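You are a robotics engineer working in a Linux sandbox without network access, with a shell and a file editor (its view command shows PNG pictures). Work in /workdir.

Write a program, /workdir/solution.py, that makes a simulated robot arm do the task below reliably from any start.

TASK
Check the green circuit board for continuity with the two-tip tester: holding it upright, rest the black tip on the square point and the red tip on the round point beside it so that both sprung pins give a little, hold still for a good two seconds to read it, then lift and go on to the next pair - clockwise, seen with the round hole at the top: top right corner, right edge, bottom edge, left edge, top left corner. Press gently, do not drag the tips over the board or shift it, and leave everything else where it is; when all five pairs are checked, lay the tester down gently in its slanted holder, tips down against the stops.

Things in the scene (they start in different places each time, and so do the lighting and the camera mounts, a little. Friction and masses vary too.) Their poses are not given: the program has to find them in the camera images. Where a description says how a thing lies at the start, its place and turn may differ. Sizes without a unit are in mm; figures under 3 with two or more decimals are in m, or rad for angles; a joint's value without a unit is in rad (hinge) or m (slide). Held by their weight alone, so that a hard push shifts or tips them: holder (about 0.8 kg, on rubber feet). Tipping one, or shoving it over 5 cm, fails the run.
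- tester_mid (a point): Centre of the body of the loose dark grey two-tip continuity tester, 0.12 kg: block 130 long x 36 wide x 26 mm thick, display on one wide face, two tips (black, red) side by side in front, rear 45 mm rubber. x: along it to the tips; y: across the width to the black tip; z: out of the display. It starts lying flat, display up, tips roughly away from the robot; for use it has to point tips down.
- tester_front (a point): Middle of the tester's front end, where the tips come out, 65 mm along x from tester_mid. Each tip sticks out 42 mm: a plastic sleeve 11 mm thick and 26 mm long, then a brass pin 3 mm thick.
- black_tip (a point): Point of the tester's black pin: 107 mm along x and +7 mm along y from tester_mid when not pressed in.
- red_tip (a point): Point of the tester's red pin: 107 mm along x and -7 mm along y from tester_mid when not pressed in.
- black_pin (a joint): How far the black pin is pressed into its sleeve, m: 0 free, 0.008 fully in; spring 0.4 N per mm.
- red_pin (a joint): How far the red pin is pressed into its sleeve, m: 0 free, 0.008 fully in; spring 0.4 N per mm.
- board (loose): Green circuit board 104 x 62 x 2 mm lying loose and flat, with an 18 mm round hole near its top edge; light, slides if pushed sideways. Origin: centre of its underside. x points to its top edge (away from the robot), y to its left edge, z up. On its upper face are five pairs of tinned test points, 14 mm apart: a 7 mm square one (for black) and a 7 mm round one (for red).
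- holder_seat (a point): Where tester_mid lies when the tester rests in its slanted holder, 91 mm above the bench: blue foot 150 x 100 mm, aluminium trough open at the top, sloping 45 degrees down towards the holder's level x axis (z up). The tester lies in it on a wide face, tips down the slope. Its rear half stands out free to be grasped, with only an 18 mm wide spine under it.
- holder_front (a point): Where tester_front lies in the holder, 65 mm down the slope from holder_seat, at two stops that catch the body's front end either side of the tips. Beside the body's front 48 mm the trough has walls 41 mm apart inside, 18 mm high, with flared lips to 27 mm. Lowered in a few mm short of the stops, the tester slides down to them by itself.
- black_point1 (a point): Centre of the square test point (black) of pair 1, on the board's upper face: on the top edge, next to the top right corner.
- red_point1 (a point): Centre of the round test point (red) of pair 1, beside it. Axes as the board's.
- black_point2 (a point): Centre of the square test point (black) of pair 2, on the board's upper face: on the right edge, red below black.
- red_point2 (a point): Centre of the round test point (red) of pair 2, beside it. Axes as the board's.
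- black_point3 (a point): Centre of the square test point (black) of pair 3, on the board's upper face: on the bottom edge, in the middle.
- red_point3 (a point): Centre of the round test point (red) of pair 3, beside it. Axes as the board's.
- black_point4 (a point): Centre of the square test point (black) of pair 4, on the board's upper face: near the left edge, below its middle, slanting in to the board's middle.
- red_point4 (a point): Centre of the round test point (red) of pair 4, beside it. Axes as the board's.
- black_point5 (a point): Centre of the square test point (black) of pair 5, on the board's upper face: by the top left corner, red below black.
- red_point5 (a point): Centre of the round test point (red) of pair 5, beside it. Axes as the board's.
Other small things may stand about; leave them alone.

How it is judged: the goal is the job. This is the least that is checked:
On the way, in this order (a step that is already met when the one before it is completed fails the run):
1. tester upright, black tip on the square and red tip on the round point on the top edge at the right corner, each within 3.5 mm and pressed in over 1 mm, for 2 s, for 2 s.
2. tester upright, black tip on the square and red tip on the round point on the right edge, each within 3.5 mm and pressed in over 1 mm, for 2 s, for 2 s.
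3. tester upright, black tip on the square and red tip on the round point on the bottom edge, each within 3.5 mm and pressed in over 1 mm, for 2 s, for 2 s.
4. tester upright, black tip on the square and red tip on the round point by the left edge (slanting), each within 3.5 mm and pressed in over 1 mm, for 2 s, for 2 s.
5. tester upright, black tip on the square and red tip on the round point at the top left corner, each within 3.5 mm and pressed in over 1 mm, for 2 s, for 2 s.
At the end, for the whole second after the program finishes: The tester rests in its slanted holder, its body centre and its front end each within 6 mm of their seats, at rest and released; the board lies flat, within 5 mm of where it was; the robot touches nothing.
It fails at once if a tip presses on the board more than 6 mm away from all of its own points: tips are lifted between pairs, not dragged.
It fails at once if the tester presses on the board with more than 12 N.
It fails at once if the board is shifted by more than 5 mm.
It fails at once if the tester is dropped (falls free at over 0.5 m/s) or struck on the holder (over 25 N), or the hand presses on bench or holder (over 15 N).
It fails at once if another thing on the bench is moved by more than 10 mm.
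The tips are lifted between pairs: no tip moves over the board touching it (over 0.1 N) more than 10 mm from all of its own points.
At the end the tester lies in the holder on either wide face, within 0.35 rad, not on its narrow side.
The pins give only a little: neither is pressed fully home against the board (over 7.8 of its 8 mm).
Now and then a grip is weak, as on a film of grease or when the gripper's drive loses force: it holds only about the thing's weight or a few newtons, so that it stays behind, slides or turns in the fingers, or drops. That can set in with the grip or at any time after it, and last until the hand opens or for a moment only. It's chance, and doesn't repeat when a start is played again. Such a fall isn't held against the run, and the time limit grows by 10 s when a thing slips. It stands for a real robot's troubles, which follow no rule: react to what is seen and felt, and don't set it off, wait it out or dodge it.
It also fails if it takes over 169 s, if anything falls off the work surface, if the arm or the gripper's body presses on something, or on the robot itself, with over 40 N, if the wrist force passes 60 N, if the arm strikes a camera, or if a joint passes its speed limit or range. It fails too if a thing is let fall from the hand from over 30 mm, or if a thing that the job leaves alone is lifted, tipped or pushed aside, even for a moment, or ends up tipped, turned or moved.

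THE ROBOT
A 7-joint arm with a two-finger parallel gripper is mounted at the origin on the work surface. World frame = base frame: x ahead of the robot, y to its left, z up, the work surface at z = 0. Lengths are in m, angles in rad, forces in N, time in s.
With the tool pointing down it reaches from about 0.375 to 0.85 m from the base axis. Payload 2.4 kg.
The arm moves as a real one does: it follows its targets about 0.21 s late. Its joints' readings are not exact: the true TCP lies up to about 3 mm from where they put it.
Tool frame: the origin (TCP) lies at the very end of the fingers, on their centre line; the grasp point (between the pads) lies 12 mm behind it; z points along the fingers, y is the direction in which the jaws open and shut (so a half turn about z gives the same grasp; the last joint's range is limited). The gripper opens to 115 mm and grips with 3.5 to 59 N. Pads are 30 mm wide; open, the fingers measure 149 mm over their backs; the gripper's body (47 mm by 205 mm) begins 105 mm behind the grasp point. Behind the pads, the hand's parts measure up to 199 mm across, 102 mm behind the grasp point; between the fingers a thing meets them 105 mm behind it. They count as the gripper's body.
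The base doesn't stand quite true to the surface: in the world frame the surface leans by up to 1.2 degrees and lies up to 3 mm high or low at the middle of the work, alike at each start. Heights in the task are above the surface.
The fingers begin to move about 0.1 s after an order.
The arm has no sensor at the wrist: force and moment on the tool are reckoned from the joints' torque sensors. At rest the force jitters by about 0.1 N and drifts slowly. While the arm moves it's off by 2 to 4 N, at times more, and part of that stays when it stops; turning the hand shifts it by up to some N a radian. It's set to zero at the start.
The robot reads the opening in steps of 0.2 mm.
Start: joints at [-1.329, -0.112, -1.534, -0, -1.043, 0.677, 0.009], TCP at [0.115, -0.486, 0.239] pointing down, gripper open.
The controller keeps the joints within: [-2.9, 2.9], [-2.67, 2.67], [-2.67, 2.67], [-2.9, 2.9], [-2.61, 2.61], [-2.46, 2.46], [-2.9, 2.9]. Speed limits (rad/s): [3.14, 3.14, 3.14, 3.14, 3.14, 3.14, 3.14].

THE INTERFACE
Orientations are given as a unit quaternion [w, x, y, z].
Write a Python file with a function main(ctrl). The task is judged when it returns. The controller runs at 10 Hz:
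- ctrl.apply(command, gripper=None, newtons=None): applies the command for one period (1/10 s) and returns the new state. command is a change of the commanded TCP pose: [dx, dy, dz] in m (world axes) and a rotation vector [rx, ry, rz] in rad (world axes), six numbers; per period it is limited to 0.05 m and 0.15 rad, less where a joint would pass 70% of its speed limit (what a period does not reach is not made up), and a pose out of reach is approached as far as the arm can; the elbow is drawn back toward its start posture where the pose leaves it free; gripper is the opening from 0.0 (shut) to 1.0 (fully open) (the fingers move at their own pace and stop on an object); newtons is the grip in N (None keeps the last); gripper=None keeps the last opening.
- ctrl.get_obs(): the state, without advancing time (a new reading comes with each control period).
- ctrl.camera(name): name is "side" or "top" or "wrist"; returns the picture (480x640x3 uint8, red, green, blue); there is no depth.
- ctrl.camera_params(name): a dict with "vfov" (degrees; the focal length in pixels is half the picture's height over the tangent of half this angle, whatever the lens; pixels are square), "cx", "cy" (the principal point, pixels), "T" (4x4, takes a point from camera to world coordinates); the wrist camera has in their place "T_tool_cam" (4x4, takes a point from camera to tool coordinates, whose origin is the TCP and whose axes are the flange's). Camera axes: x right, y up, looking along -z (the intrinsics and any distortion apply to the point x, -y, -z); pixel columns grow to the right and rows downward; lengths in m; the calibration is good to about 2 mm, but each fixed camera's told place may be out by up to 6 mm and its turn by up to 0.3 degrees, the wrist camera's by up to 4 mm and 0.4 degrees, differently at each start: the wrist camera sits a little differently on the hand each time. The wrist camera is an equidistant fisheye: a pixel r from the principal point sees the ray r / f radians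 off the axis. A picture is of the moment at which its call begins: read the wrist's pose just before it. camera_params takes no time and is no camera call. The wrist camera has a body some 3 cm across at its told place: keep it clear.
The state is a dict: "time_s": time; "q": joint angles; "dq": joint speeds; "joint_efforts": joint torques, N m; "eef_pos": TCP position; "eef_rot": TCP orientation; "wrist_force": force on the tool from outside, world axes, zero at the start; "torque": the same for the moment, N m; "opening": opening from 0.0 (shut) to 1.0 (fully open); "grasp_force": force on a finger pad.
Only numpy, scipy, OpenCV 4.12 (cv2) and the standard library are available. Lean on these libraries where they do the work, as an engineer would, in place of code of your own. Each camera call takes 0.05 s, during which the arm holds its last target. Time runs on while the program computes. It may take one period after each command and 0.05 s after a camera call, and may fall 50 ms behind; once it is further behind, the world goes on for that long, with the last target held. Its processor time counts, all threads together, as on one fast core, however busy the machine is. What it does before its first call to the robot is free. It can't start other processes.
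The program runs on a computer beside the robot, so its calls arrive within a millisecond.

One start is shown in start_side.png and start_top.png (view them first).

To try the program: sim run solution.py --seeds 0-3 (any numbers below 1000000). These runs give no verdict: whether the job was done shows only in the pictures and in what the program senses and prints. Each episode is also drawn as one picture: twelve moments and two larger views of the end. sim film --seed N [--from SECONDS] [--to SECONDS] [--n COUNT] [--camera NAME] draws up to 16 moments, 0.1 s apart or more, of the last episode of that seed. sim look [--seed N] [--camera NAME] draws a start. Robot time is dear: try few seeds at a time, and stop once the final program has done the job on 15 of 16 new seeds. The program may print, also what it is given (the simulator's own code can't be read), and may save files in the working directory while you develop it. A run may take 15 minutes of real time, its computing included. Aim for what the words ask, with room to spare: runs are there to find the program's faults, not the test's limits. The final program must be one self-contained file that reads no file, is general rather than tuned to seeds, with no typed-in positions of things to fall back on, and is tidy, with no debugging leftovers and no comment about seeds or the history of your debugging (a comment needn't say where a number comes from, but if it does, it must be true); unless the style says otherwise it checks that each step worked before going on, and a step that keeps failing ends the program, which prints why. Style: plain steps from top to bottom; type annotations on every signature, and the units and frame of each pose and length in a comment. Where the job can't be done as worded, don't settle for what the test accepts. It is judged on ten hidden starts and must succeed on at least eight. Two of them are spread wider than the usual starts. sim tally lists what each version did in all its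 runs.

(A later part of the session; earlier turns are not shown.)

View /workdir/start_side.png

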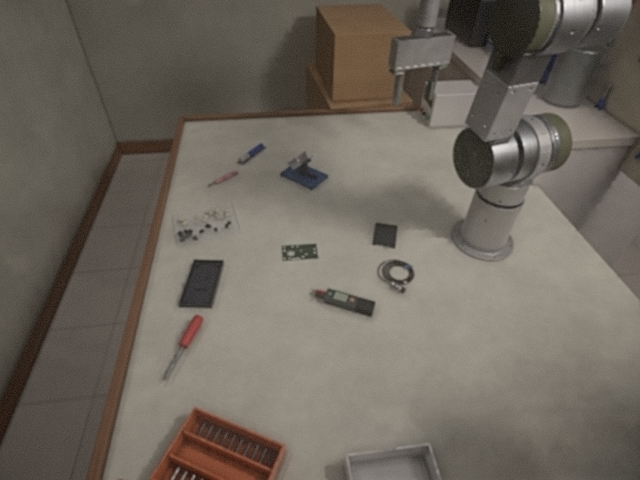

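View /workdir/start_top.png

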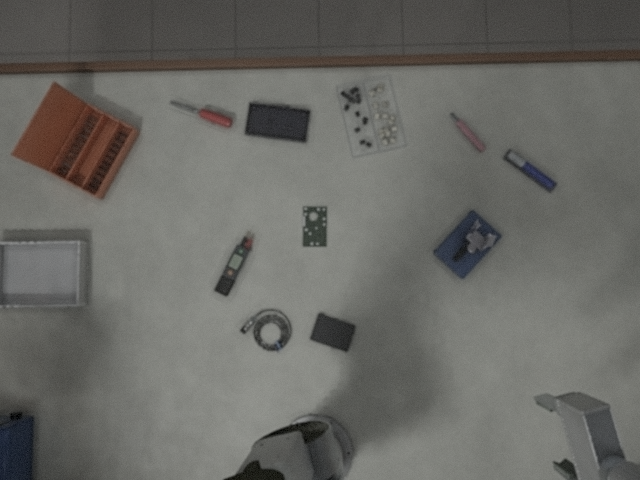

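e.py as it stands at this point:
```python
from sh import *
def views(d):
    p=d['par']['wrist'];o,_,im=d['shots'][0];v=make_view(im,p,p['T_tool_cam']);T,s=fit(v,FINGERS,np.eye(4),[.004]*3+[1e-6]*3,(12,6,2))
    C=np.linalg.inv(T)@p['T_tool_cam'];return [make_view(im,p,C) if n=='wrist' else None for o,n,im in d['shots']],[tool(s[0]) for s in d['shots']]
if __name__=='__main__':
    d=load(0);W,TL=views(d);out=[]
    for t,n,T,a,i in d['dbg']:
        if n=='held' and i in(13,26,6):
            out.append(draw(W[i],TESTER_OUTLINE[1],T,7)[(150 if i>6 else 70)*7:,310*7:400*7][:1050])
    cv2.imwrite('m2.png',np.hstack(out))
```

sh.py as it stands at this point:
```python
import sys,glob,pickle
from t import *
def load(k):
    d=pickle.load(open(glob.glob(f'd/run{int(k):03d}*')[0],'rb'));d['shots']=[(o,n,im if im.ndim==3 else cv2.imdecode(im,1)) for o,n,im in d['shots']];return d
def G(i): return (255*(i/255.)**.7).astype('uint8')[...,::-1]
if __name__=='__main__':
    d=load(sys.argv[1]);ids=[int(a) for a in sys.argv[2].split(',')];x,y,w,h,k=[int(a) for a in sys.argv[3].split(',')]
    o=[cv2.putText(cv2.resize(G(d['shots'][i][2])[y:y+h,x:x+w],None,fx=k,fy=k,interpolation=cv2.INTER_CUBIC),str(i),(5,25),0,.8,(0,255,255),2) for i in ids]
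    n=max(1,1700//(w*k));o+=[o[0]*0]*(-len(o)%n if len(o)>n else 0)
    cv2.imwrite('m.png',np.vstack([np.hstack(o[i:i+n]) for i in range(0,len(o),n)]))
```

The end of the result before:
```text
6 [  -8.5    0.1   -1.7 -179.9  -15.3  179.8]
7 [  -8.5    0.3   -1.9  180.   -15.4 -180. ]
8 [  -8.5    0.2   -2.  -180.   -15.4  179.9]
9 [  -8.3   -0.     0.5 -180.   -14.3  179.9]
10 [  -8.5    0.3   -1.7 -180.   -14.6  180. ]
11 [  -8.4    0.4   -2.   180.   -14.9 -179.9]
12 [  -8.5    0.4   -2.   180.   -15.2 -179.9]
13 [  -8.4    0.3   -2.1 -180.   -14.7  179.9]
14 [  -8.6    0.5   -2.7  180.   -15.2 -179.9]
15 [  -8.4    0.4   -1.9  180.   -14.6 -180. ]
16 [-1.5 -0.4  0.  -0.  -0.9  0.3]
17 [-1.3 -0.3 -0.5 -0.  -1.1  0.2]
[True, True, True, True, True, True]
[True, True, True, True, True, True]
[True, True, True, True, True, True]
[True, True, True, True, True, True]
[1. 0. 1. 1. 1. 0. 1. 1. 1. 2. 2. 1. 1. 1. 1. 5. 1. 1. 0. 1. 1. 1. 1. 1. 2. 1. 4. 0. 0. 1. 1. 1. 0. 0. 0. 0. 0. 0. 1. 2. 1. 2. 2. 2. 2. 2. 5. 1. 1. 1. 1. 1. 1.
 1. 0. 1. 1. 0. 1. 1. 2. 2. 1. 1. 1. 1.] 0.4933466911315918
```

```bash
cd /workdir; (cat solution.py c_rec.py c_inj.py; echo "TAG='c'; PLANS=[(2,11.8,0),(2,22.3,0)]") > inj.py; time sim run inj.py --seeds 112,115
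```

```text
seed 112: ran (98.52 s, 0.12 s of it while the program computed)
  peaks (forces smoothed over 0.04 s; joint_speed as a share of its limit): {'wrist_N': 2.85, 'joint_speed': 0.34}
  printed:
    plan (2, 22.3, 0)
       6.1 #3 seat [529.7 292.8  94.8  -4.8  44.8  11.5]
       6.1 #3 board [563.9 -44.6   0.7   0.   -0.  -53.6] [ 45 -16   0  13 -24 -90 -44   0   0 -13  17 -45  39  24 -90]
       9.4 #4 tester [ 582.7 -174.9    9.8    0.     0.    14.4]
      14.3 #7 held [  -8.6    0.2   -1.3   -0.1 -164.7    0. ] 50.0
      23.4 #11 touch  steps 20 of 23
      24.3 #12 seated [-1.   0.2 -1.6  0.  -1.   0.1]
      27.9 #14 held [ -10.6    0.2    0.2   -0.  -117.6    0. ] 50.0
    setback at 28.0 s: the grip has lost its force
      29.7 #14 touch  steps 11 of 35
      30.3 #15 seated [-1.7  0.5  0.2  0.  -1.9  0.2]
      41.7 #21 press  contact 0.1
    reading: tips 0.1 mm off centre, pins in by 3.9 mm, 2.5 N
      52.2 #24 press  contact -0.0
    reading: tips 0.6 mm off centre, pins in by 3.7 mm, 2.8 N
      62.3 #27 press  contact 2.1
    reading: tips 0.6 mm off centre, pins in by 3.9 mm, 3.4 N
      71.5 #30 press  contact 0.3
    reading: tips 0.2 mm off centre, pins in by 3.5 mm, 3.0 N
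      80.9 #33 press  contact -0.6
    reading: tips 0.5 mm off centre, pins in by 3.7 mm, 2.8 N
      94.4 #40 touch  steps 20 of 22
      95.3 #41 seated [-1.3  0.4 -0.5  0.  -0.8  0.3]
    five pairs checked; the tester rests in its holder
    saved 20 qmin [-1.33 -0.22 -1.96 -0.14 -1.05  0.26 -0.75] qmax [ 0.63  0.8  -0.74  0.5  -0.75  1.32  2.05]
seed 115: ran (115.22 s, 0.07 s of it while the program computed)
  peaks (forces smoothed over 0.04 s; joint_speed as a share of its limit): {'wrist_N': 2.45, 'joint_speed': 0.4}
  printed:
    plan (2, 11.8, 0)
       5.0 #3 seat [ 457.  -215.5   89.3   11.6   44.   -27.9]
       5.0 #3 board [644.6 -52.5   0.9   0.   -0.   12.2] [ 45 -16   0  13 -24 -91 -44   0   0 -13  17 -45  39  24 -90]
       8.3 #4 tester [452.7 246.1  17.1  -0.   -0.   15.2]
      12.9 #7 held [  -8.2   -0.5    1.4   -0.  -166.2    0. ] 50.0
      22.2 #11 touch  steps 22 of 22
      23.1 #12 seated [-0.1 -0.3 -1.6  0.  -0.9  0.2]
      26.7 #14 held [  -8.2   -0.2    0.9   -0.2 -111.6    0.1] 50.0
      35.4 #17 press  contact 0.1
    reading: tips 0.9 mm off centre, pins in by 3.8 mm, 2.8 N
    INJECT 37.4
    setback at 37.5 s: the grip has lost its force
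      47.8 #25 touch  steps 23 of 23
      48.7 #26 seated [-1.   0.3 -1.1  0.  -0.6  0.1]
      58.9 #31 press  contact 0.9
    reading: tips 0.4 mm off centre, pins in by 3.6 mm, 2.8 N
      69.5 #34 press  contact -0.6
    reading: tips 0.6 mm off centre, pins in by 3.7 mm, 3.0 N
      80.0 #37 press  contact 0.5
    reading: tips 0.7 mm off centre, pins in by 3.8 mm, 3.0 N
      89.2 #40 press  contact 0.9
    reading: tips 0.5 mm off centre, pins in by 3.7 mm, 2.7 N
      98.8 #43 press  contact 0.5
    reading: tips 0.2 mm off centre, pins in by 3.6 mm, 2.6 N
     111.0 #49 touch  steps 22 of 22
     111.9 #50 seated [-1.2  0.4 -0.9  0.  -0.5  0.3]
    five pairs checked; the tester rests in its holder
    saved 19 qmin [-1.33 -0.69 -2.28 -0.1  -1.09  0.08 -0.27] qmax [ 0.59  0.9  -0.45  0.35 -0.64  1.5   1.18]
seed 112 drawn, picture: /workdir/pics/film_33_112.png
seed 115 drawn, picture: /workdir/pics/film_33_115.png
2 run

real	4m43.360s
user	0m0.103s
sys	0m0.005s
```

```bash
cd /workdir; python3 - <<'E'
from e import *
d=load(19)
for t,n,T,a,i in d['dbg']:
    if 35<t<60 and T is not None: print(round(t,1),i,n,S(T))
print([(round(l[0]['time_s'],1),round(l[0]['opening']*115,1),round(l[0]['grasp_force'],1)) for l in d['log'] if 37.3<l[0]['time_s']<39])
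E
python3 sh.py 19 18,19,20,21 270,120,160,200,2
```

View /workdir/m.png

```text
35.4 18 held [  -8.2   -0.2    1.  -179.5  -68.3  179.5]
35.4 18 board [644.1 -52.2   0.9   0.   -0.   12.3]
37.9 19 held [  -8.3   -0.2    1.3 -179.4  -68.1  179.4]
39.2 21 held [  -9.8   -0.4    0.3 -179.4  -69.5  179.3]
40.8 22 held [  -9.8   -0.3    0.2 -179.6  -69.6  179.6]
42.4 23 held [  -9.9   -0.3    0.2 -179.6  -69.6  179.5]
44.0 24 held [  -9.9   -0.2    0.2 -179.8  -69.6  179.8]
45.2 25 held [  -9.8   -0.2    0.2 -179.7  -69.6  179.7]
48.7 26 seated [-1.   0.3 -1.1 -0.  -0.6  0.1]
50.6 28 held [  -7.8   -0.1    0.9 -180.   -68.2  180. ]
52.1 29 held [  -7.8   -0.2    0.9 -179.8  -68.2  179.8]
53.6 30 held [  -8.    -0.2    0.8 -179.6  -68.3  179.6]
55.0 31 held [  -8.    -0.2    0.9 -180.   -68.2  180. ]
55.0 31 board [644.3 -52.1   0.9   0.   -0.   12.2]
58.9 32 held [  -7.9   -0.2    0.9 -179.9  -68.3  179.9]
58.9 32 board [644.2 -52.2   0.9   0.   -0.   12.3]
[(37.4, 35.6, 50.0), (37.5, 35.9, 3.5), (37.5, 35.9, 3.5), (37.6, 35.9, 3.5), (37.8, 35.9, 3.5), (37.9, 35.9, 3.5), (38.0, 35.9, 3.5), (38.1, 42.0, 0.0), (38.2, 36.1, 0.8), (38.3, 35.6, 50.0), (38.4, 35.6, 50.0), (38.5, 35.6, 50.0), (38.6, 35.6, 50.0), (38.8, 35.6, 50.0), (38.9, 35.6, 50.0), (39.0, 35.6, 50.0)]
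```

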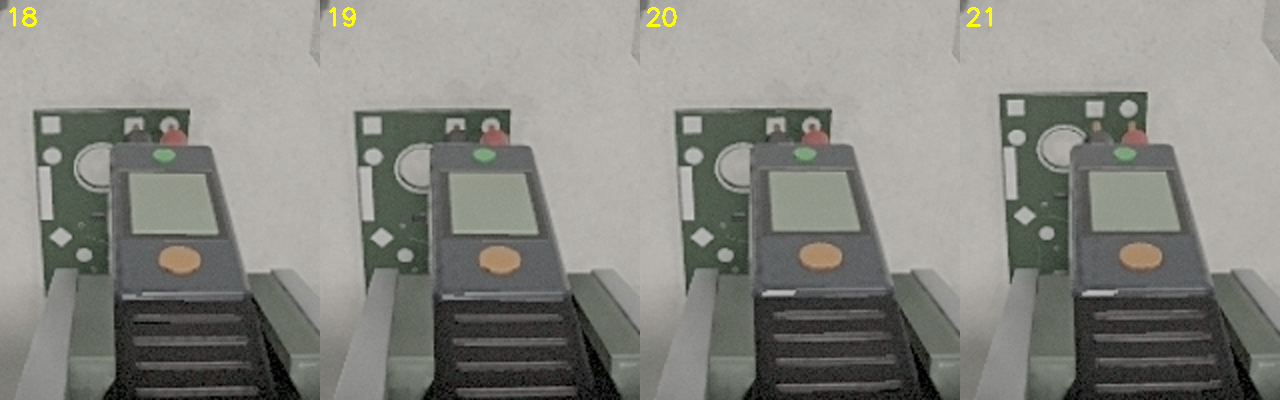

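```bash
cd /workdir; md5sum solution.py; time sim run solution.py --seeds 200-207 | tee v1.txt
```

```text
63827e219b638604a382afb699327f71  solution.py
seed 200: ran (91.56 s, 0.06 s of it while the program computed)
  peaks (forces smoothed over 0.04 s; joint_speed as a share of its limit): {'wrist_N': 3.06, 'joint_speed': 0.35}
  printed:
    reading: tips 0.5 mm off centre, pins in by 3.7 mm, 2.8 N
    reading: tips 0.7 mm off centre, pins in by 4.0 mm, 3.3 N
    reading: tips 0.7 mm off centre, pins in by 3.9 mm, 3.1 N
    reading: tips 0.4 mm off centre, pins in by 3.6 mm, 2.7 N
    reading: tips 1.1 mm off centre, pins in by 3.6 mm, 2.9 N
    five pairs checked; the tester rests in its holder
seed 201: ran (113.9 s)
  peaks (forces smoothed over 0.04 s; joint_speed as a share of its limit): {'wrist_N': 3.03, 'joint_speed': 0.3}
  printed:
    setback at 36.2 s: the tester has slipped in the fingers
    reading: tips 0.4 mm off centre, pins in by 3.5 mm, 2.3 N
    reading: tips 0.4 mm off centre, pins in by 3.8 mm, 2.5 N
    reading: tips 0.6 mm off centre, pins in by 3.8 mm, 3.3 N
    reading: tips 0.4 mm off centre, pins in by 3.5 mm, 3.1 N
    reading: tips 0.4 mm off centre, pins in by 3.8 mm, 2.7 N
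    five pairs checked; the tester rests in its holder
seed 202: ran (95.4 s)
  peaks (forces smoothed over 0.04 s; joint_speed as a share of its limit): {'wrist_N': 3.11, 'joint_speed': 0.28}
  printed:
    reading: tips 0.6 mm off centre, pins in by 3.6 mm, 2.3 N
    reading: tips 0.2 mm off centre, pins in by 3.6 mm, 2.3 N
    reading: tips 0.5 mm off centre, pins in by 3.6 mm, 3.0 N
    reading: tips 0.4 mm off centre, pins in by 3.5 mm, 2.7 N
    reading: tips 0.4 mm off centre, pins in by 3.4 mm, 2.5 N
    five pairs checked; the tester rests in its holder
seed 203: ran (93.4 s)
  peaks (forces smoothed over 0.04 s; joint_speed as a share of its limit): {'wrist_N': 2.82, 'joint_speed': 0.33}
  printed:
    reading: tips 1.0 mm off centre, pins in by 3.6 mm, 3.1 N
    reading: tips 0.3 mm off centre, pins in by 3.6 mm, 2.7 N
    reading: tips 0.7 mm off centre, pins in by 3.9 mm, 3.4 N
    reading: tips 0.4 mm off centre, pins in by 3.6 mm, 2.4 N
    reading: tips 0.3 mm off centre, pins in by 3.8 mm, 3.0 N
    five pairs checked; the tester rests in its holder
seed 204: ran (110.5 s)
  peaks (forces smoothed over 0.04 s; joint_speed as a share of its limit): {'wrist_N': 3.6, 'joint_speed': 0.28}
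  printed:
    setback at 14.8 s: the tester has slipped in the fingers
    setback at 38.6 s: the grip has lost its force
    poor contact: tips 2.4 mm off centre, pins in by 3.8 mm, 2.5 N
    reading: tips 0.3 mm off centre, pins in by 3.5 mm, 2.6 N
    reading: tips 0.2 mm off centre, pins in by 3.5 mm, 3.0 N
    reading: tips 0.2 mm off centre, pins in by 3.6 mm, 2.7 N
    reading: tips 0.2 mm off centre, pins in by 3.5 mm, 2.4 N
    reading: tips 0.3 mm off centre, pins in by 3.9 mm, 2.9 N
    five pairs checked; the tester rests in its holder
seed 205: ran (92.4 s, 0.05 s of it while the program computed)
  peaks (forces smoothed over 0.04 s; joint_speed as a share of its limit): {'wrist_N': 3.49, 'joint_speed': 0.3}
  printed:
    reading: tips 0.4 mm off centre, pins in by 3.7 mm, 3.0 N
    reading: tips 0.5 mm off centre, pins in by 3.8 mm, 2.7 N
    reading: tips 0.4 mm off centre, pins in by 4.0 mm, 3.6 N
    reading: tips 0.5 mm off centre, pins in by 3.6 mm, 3.0 N
    reading: tips 0.2 mm off centre, pins in by 3.6 mm, 2.6 N
    five pairs checked; the tester rests in its holder
seed 206: ran (93.7 s)
  peaks (forces smoothed over 0.04 s; joint_speed as a share of its limit): {'wrist_N': 2.68, 'joint_speed': 0.31}
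  printed:
    reading: tips 0.4 mm off centre, pins in by 3.6 mm, 2.8 N
    reading: tips 0.2 mm off centre, pins in by 3.6 mm, 2.9 N
    reading: tips 0.7 mm off centre, pins in by 4.0 mm, 3.0 N
    reading: tips 0.4 mm off centre, pins in by 4.1 mm, 3.5 N
    reading: tips 0.5 mm off centre, pins in by 3.6 mm, 3.0 N
    five pairs checked; the tester rests in its holder
seed 207: ran (92.95 s)
  peaks (forces smoothed over 0.04 s; joint_speed as a share of its limit): {'wrist_N': 3.36, 'joint_speed': 0.35}
  printed:
    reading: tips 0.6 mm off centre, pins in by 3.6 mm, 2.5 N
    reading: tips 0.6 mm off centre, pins in by 3.9 mm, 3.3 N
    reading: tips 0.7 mm off centre, pins in by 3.5 mm, 2.6 N
    reading: tips 0.3 mm off centre, pins in by 3.8 mm, 3.1 N
    reading: tips 0.5 mm off centre, pins in by 3.6 mm, 2.9 N
    five pairs checked; the tester rests in its holder
seed 200 drawn, picture: /workdir/pics/film_41_200.png
seed 201 drawn, picture: /workdir/pics/film_41_201.png
seed 202 drawn, picture: /workdir/pics/film_41_202.png
seed 203 drawn, picture: /workdir/pics/film_41_203.png
seed 204 drawn, picture: /workdir/pics/film_41_204.png
seed 205 drawn, picture: /workdir/pics/film_41_205.png
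seed 206 drawn, picture: /workdir/pics/film_41_206.png
seed 207 drawn, picture: /workdir/pics/film_41_207.png
8 run

real	9m12.256s
user	0m0.082s
sys	0m0.023s
```

```bash
cd /workdir; sim film --seed 201 --from 30 --to 39 --n 16 --camera wrist; sim film --seed 204 --from 13 --to 25 --n 12 --camera wrist
```

```bash
cd /workdir; sim run solution.py --seeds 208-215 | tee v2.txt
```

```text
picture: /workdir/pics/part_2_201.png
picture: /workdir/pics/part_3_204.png
```

```text
seed 208: ran (92.1 s)
  peaks (forces smoothed over 0.04 s; joint_speed as a share of its limit): {'wrist_N': 6.31, 'joint_speed': 0.29}
  printed:
    reading: tips 0.7 mm off centre, pins in by 3.5 mm, 2.5 N
    reading: tips 0.3 mm off centre, pins in by 3.8 mm, 2.9 N
    reading: tips 0.6 mm off centre, pins in by 3.7 mm, 3.0 N
    reading: tips 0.2 mm off centre, pins in by 3.6 mm, 2.9 N
    reading: tips 0.5 mm off centre, pins in by 3.5 mm, 2.6 N
    five pairs checked; the tester rests in its holder
seed 209: ran (93.8 s)
  peaks (forces smoothed over 0.04 s; joint_speed as a share of its limit): {'wrist_N': 8.03, 'joint_speed': 0.25}
  printed:
    reading: tips 0.1 mm off centre, pins in by 3.5 mm, 2.5 N
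    reading: tips 0.2 mm off centre, pins in by 3.8 mm, 3.4 N
    reading: tips 0.3 mm off centre, pins in by 3.6 mm, 2.5 N
    reading: tips 0.5 mm off centre, pins in by 3.7 mm, 2.6 N
    reading: tips 0.5 mm off centre, pins in by 3.5 mm, 2.9 N
    five pairs checked; the tester rests in its holder
seed 210: ran (95.0 s, 0.05 s of it while the program computed)
  peaks (forces smoothed over 0.04 s; joint_speed as a share of its limit): {'wrist_N': 2.95, 'joint_speed': 0.34}
  printed:
    reading: tips 0.2 mm off centre, pins in by 3.7 mm, 3.1 N
    reading: tips 0.7 mm off centre, pins in by 3.8 mm, 2.5 N
    reading: tips 0.4 mm off centre, pins in by 3.8 mm, 3.0 N
    reading: tips 0.2 mm off centre, pins in by 3.6 mm, 2.8 N
    reading: tips 0.5 mm off centre, pins in by 3.8 mm, 2.9 N
    five pairs checked; the tester rests in its holder
seed 211: ran (91.77 s, 0.07 s of it while the program computed)
  peaks (forces smoothed over 0.04 s; joint_speed as a share of its limit): {'wrist_N': 3.63, 'joint_speed': 0.32}
  printed:
    reading: tips 1.0 mm off centre, pins in by 3.7 mm, 2.8 N
    reading: tips 0.2 mm off centre, pins in by 3.9 mm, 3.2 N
    reading: tips 0.8 mm off centre, pins in by 3.7 mm, 2.8 N
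    reading: tips 0.2 mm off centre, pins in by 3.9 mm, 3.0 N
    reading: tips 0.1 mm off centre, pins in by 3.6 mm, 2.3 N
    five pairs checked; the tester rests in its holder
seed 212: ran (91.0 s)
  peaks (forces smoothed over 0.04 s; joint_speed as a share of its limit): {'wrist_N': 3.38, 'joint_speed': 0.28}
  printed:
    reading: tips 1.4 mm off centre, pins in by 3.5 mm, 3.1 N
    reading: tips 0.4 mm off centre, pins in by 3.9 mm, 3.2 N
    reading: tips 0.3 mm off centre, pins in by 3.8 mm, 2.9 N
    reading: tips 0.6 mm off centre, pins in by 3.6 mm, 3.3 N
    reading: tips 0.4 mm off centre, pins in by 3.4 mm, 2.9 N
    five pairs checked; the tester rests in its holder
seed 213: ran (105.5 s)
  peaks (forces smoothed over 0.04 s; joint_speed as a share of its limit): {'wrist_N': 4.23, 'joint_speed': 0.36}
  printed:
    setback at 14.7 s: the tester has slipped in the fingers
    reading: tips 0.9 mm off centre, pins in by 3.6 mm, 2.7 N
    reading: tips 1.0 mm off centre, pins in by 3.8 mm, 3.0 N
    reading: tips 0.2 mm off centre, pins in by 3.8 mm, 3.2 N
    reading: tips 0.4 mm off centre, pins in by 3.5 mm, 2.9 N
    reading: tips 0.8 mm off centre, pins in by 3.5 mm, 2.5 N
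    five pairs checked; the tester rests in its holder
seed 214: ran (108.85 s)
  peaks (forces smoothed over 0.04 s; joint_speed as a share of its limit): {'wrist_N': 2.58, 'joint_speed': 0.42}
  printed:
    setback at 13.7 s: the grip has lost its force
    setback at 39.6 s: the tester has slipped in the fingers
    reading: tips 0.7 mm off centre, pins in by 4.0 mm, 3.0 N
    reading: tips 0.6 mm off centre, pins in by 3.7 mm, 2.9 N
    reading: tips 0.4 mm off centre, pins in by 3.5 mm, 2.3 N
    reading: tips 0.4 mm off centre, pins in by 3.7 mm, 3.0 N
    reading: tips 0.3 mm off centre, pins in by 3.7 mm, 2.7 N
    five pairs checked; the tester rests in its holder
seed 215: ran (90.4 s, 0.1 s of it while the program computed)
  peaks (forces smoothed over 0.04 s; joint_speed as a share of its limit): {'wrist_N': 2.54, 'joint_speed': 0.35}
  printed:
    reading: tips 0.2 mm off centre, pins in by 3.7 mm, 3.2 N
    reading: tips 0.5 mm off centre, pins in by 3.5 mm, 2.5 N
    reading: tips 0.6 mm off centre, pins in by 3.7 mm, 2.7 N
    reading: tips 0.2 mm off centre, pins in by 3.5 mm, 2.3 N
    reading: tips 0.4 mm off centre, pins in by 3.6 mm, 3.0 N
    five pairs checked; the tester rests in its holder
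seed 208 drawn, picture: /workdir/pics/film_49_208.png
seed 209 drawn, picture: /workdir/pics/film_49_209.png
seed 210 drawn, picture: /workdir/pics/film_49_210.png
seed 211 drawn, picture: /workdir/pics/film_49_211.png
seed 212 drawn, picture: /workdir/pics/film_49_212.png
seed 213 drawn, picture: /workdir/pics/film_49_213.png
seed 214 drawn, picture: /workdir/pics/film_49_214.png
seed 215 drawn, picture: /workdir/pics/film_49_215.png
8 run
```

```bash
cd /workdir; python3 - <<'E'
import cv2,glob,numpy as np
o=[]
for s in range(200,216):
    im=cv2.imread(glob.glob(f'pics/film_4*_{s}.png')[0]);w=im[675:,:600][140:330,230:420]
    o.append(cv2.putText(cv2.resize(w,None,fx=2,fy=2,interpolation=cv2.INTER_CUBIC),str(s),(5,25),0,.8,(0,255,255),2))
cv2.imwrite('m.png',np.vstack([np.hstack(o[i:i+4]) for i in range(0,16,4)]))
E
sim tally; md5sum solution.py; cat v1.txt v2.txt | grep reading | awk '{print $3,$10,$12}' | python3 -c "
import sys,numpy as np;a=np.loadtxt(sys.stdin);print(len(a),a.min(0),a.max(0))"
```

View /workdir/pics/part_2_201.png

View /workdir/pics/part_3_204.png

View /workdir/m.png

```text
version 1, p0.py: 11 runs, on seeds 1-11; peak wrist force 1 N, highest fall 0 mm, largest shift of a thing to be left alone 0 mm
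version 2, p1.py: 1 runs, on seeds 1; peak wrist force 2 N, highest fall 0 mm, largest shift of a thing to be left alone 0 mm
version 3, dev.py: 1 runs, on seeds 1; peak wrist force 6 N, highest fall 1 mm, largest shift of a thing to be left alone 0 mm
version 4, dev.py: 2 runs, on seeds 9-10; peak wrist force 9 N, highest fall 0 mm, largest shift of a thing to be left alone 0 mm
version 5, dev.py: 4 runs, on seeds 5-8; peak wrist force 13 N, highest fall 1 mm, largest shift of a thing to be left alone 0 mm
version 6, dev.py: 4 runs, on seeds 5,7,12-13; peak wrist force 4 N, highest fall 0 mm, largest shift of a thing to be left alone 0 mm
version 7, inj.py: 4 runs, on seeds 14-17; peak wrist force 4 N, highest fall 89 mm, largest shift of a thing to be left alone 10 mm
version 8, inj.py: 4 runs, on seeds 103,106,112,118; peak wrist force 4 N, highest fall 1 mm, largest shift of a thing to be left alone 0 mm
version 9, inj.py: 2 runs, on seeds 112,115; peak wrist force 3 N, highest fall 2 mm, largest shift of a thing to be left alone 0 mm
version 10, solution.py as it stands: 16 runs, on seeds 200-215; peak wrist force 8 N, highest fall 2 mm, largest shift of a thing to be left alone 0 mm
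63827e219b638604a382afb699327f71  solution.py
80 [0.1 3.4 2.3] [1.4 4.1 3.6]
```

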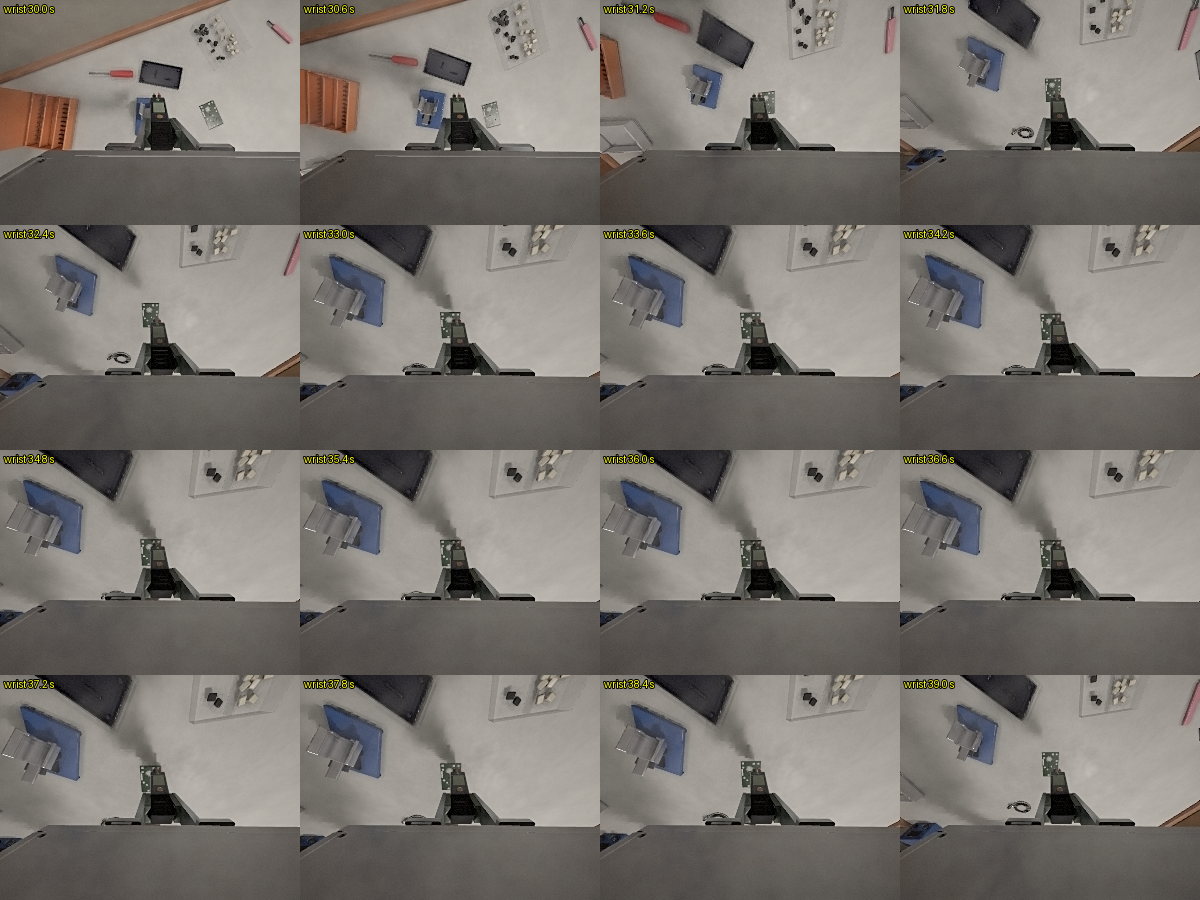

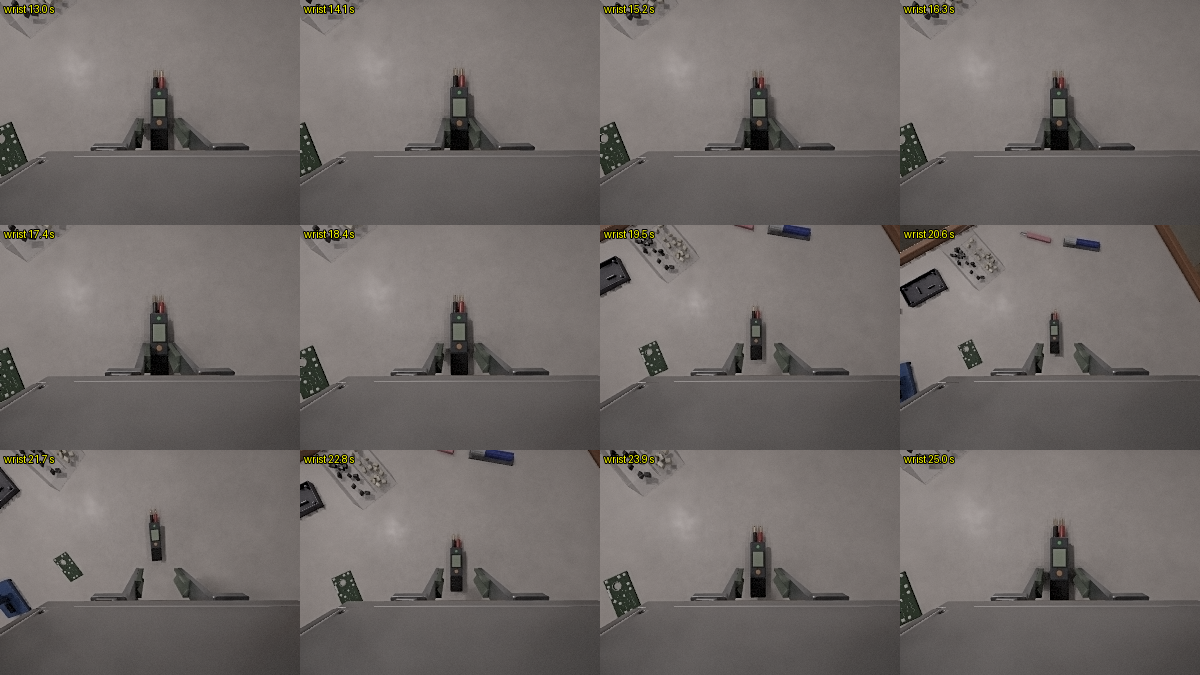

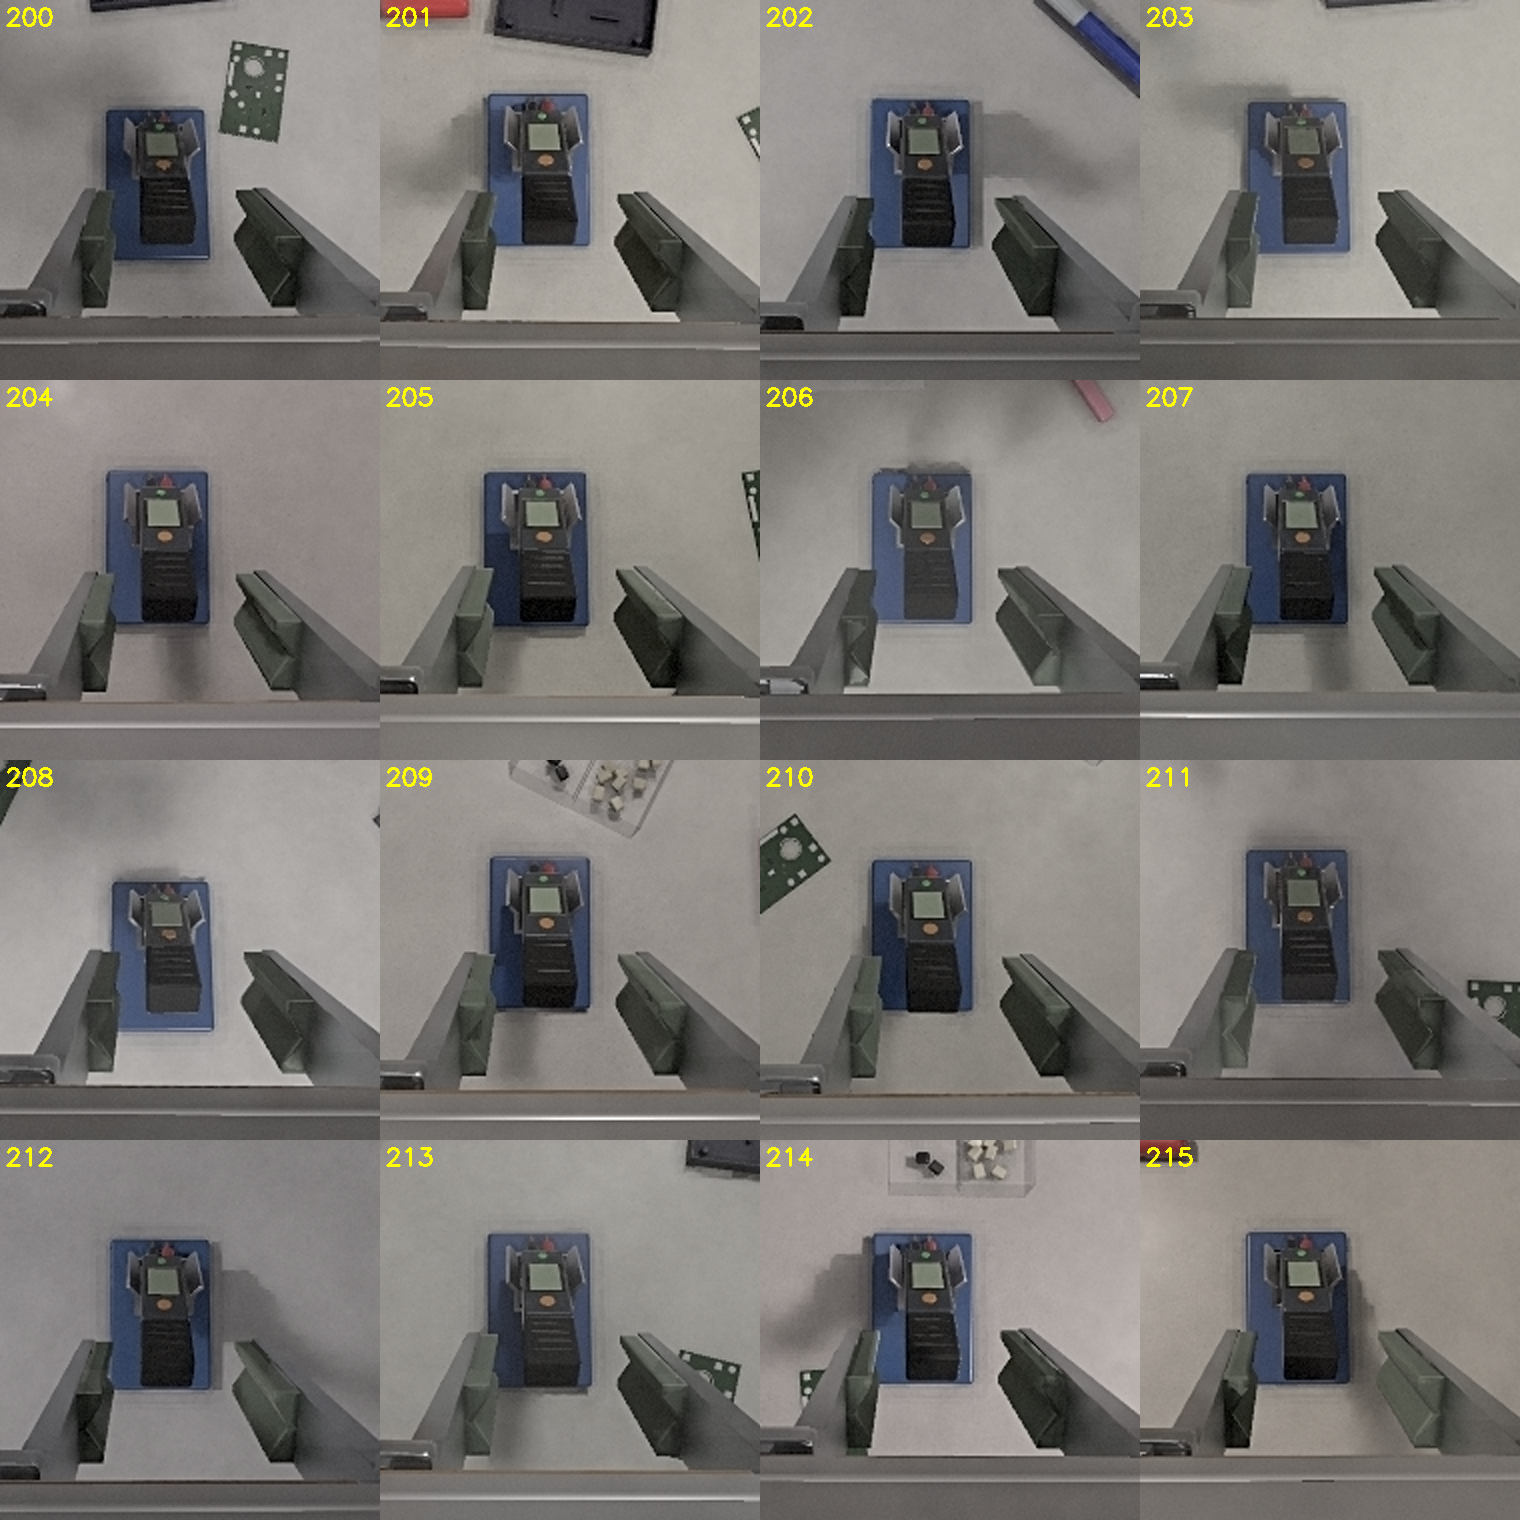

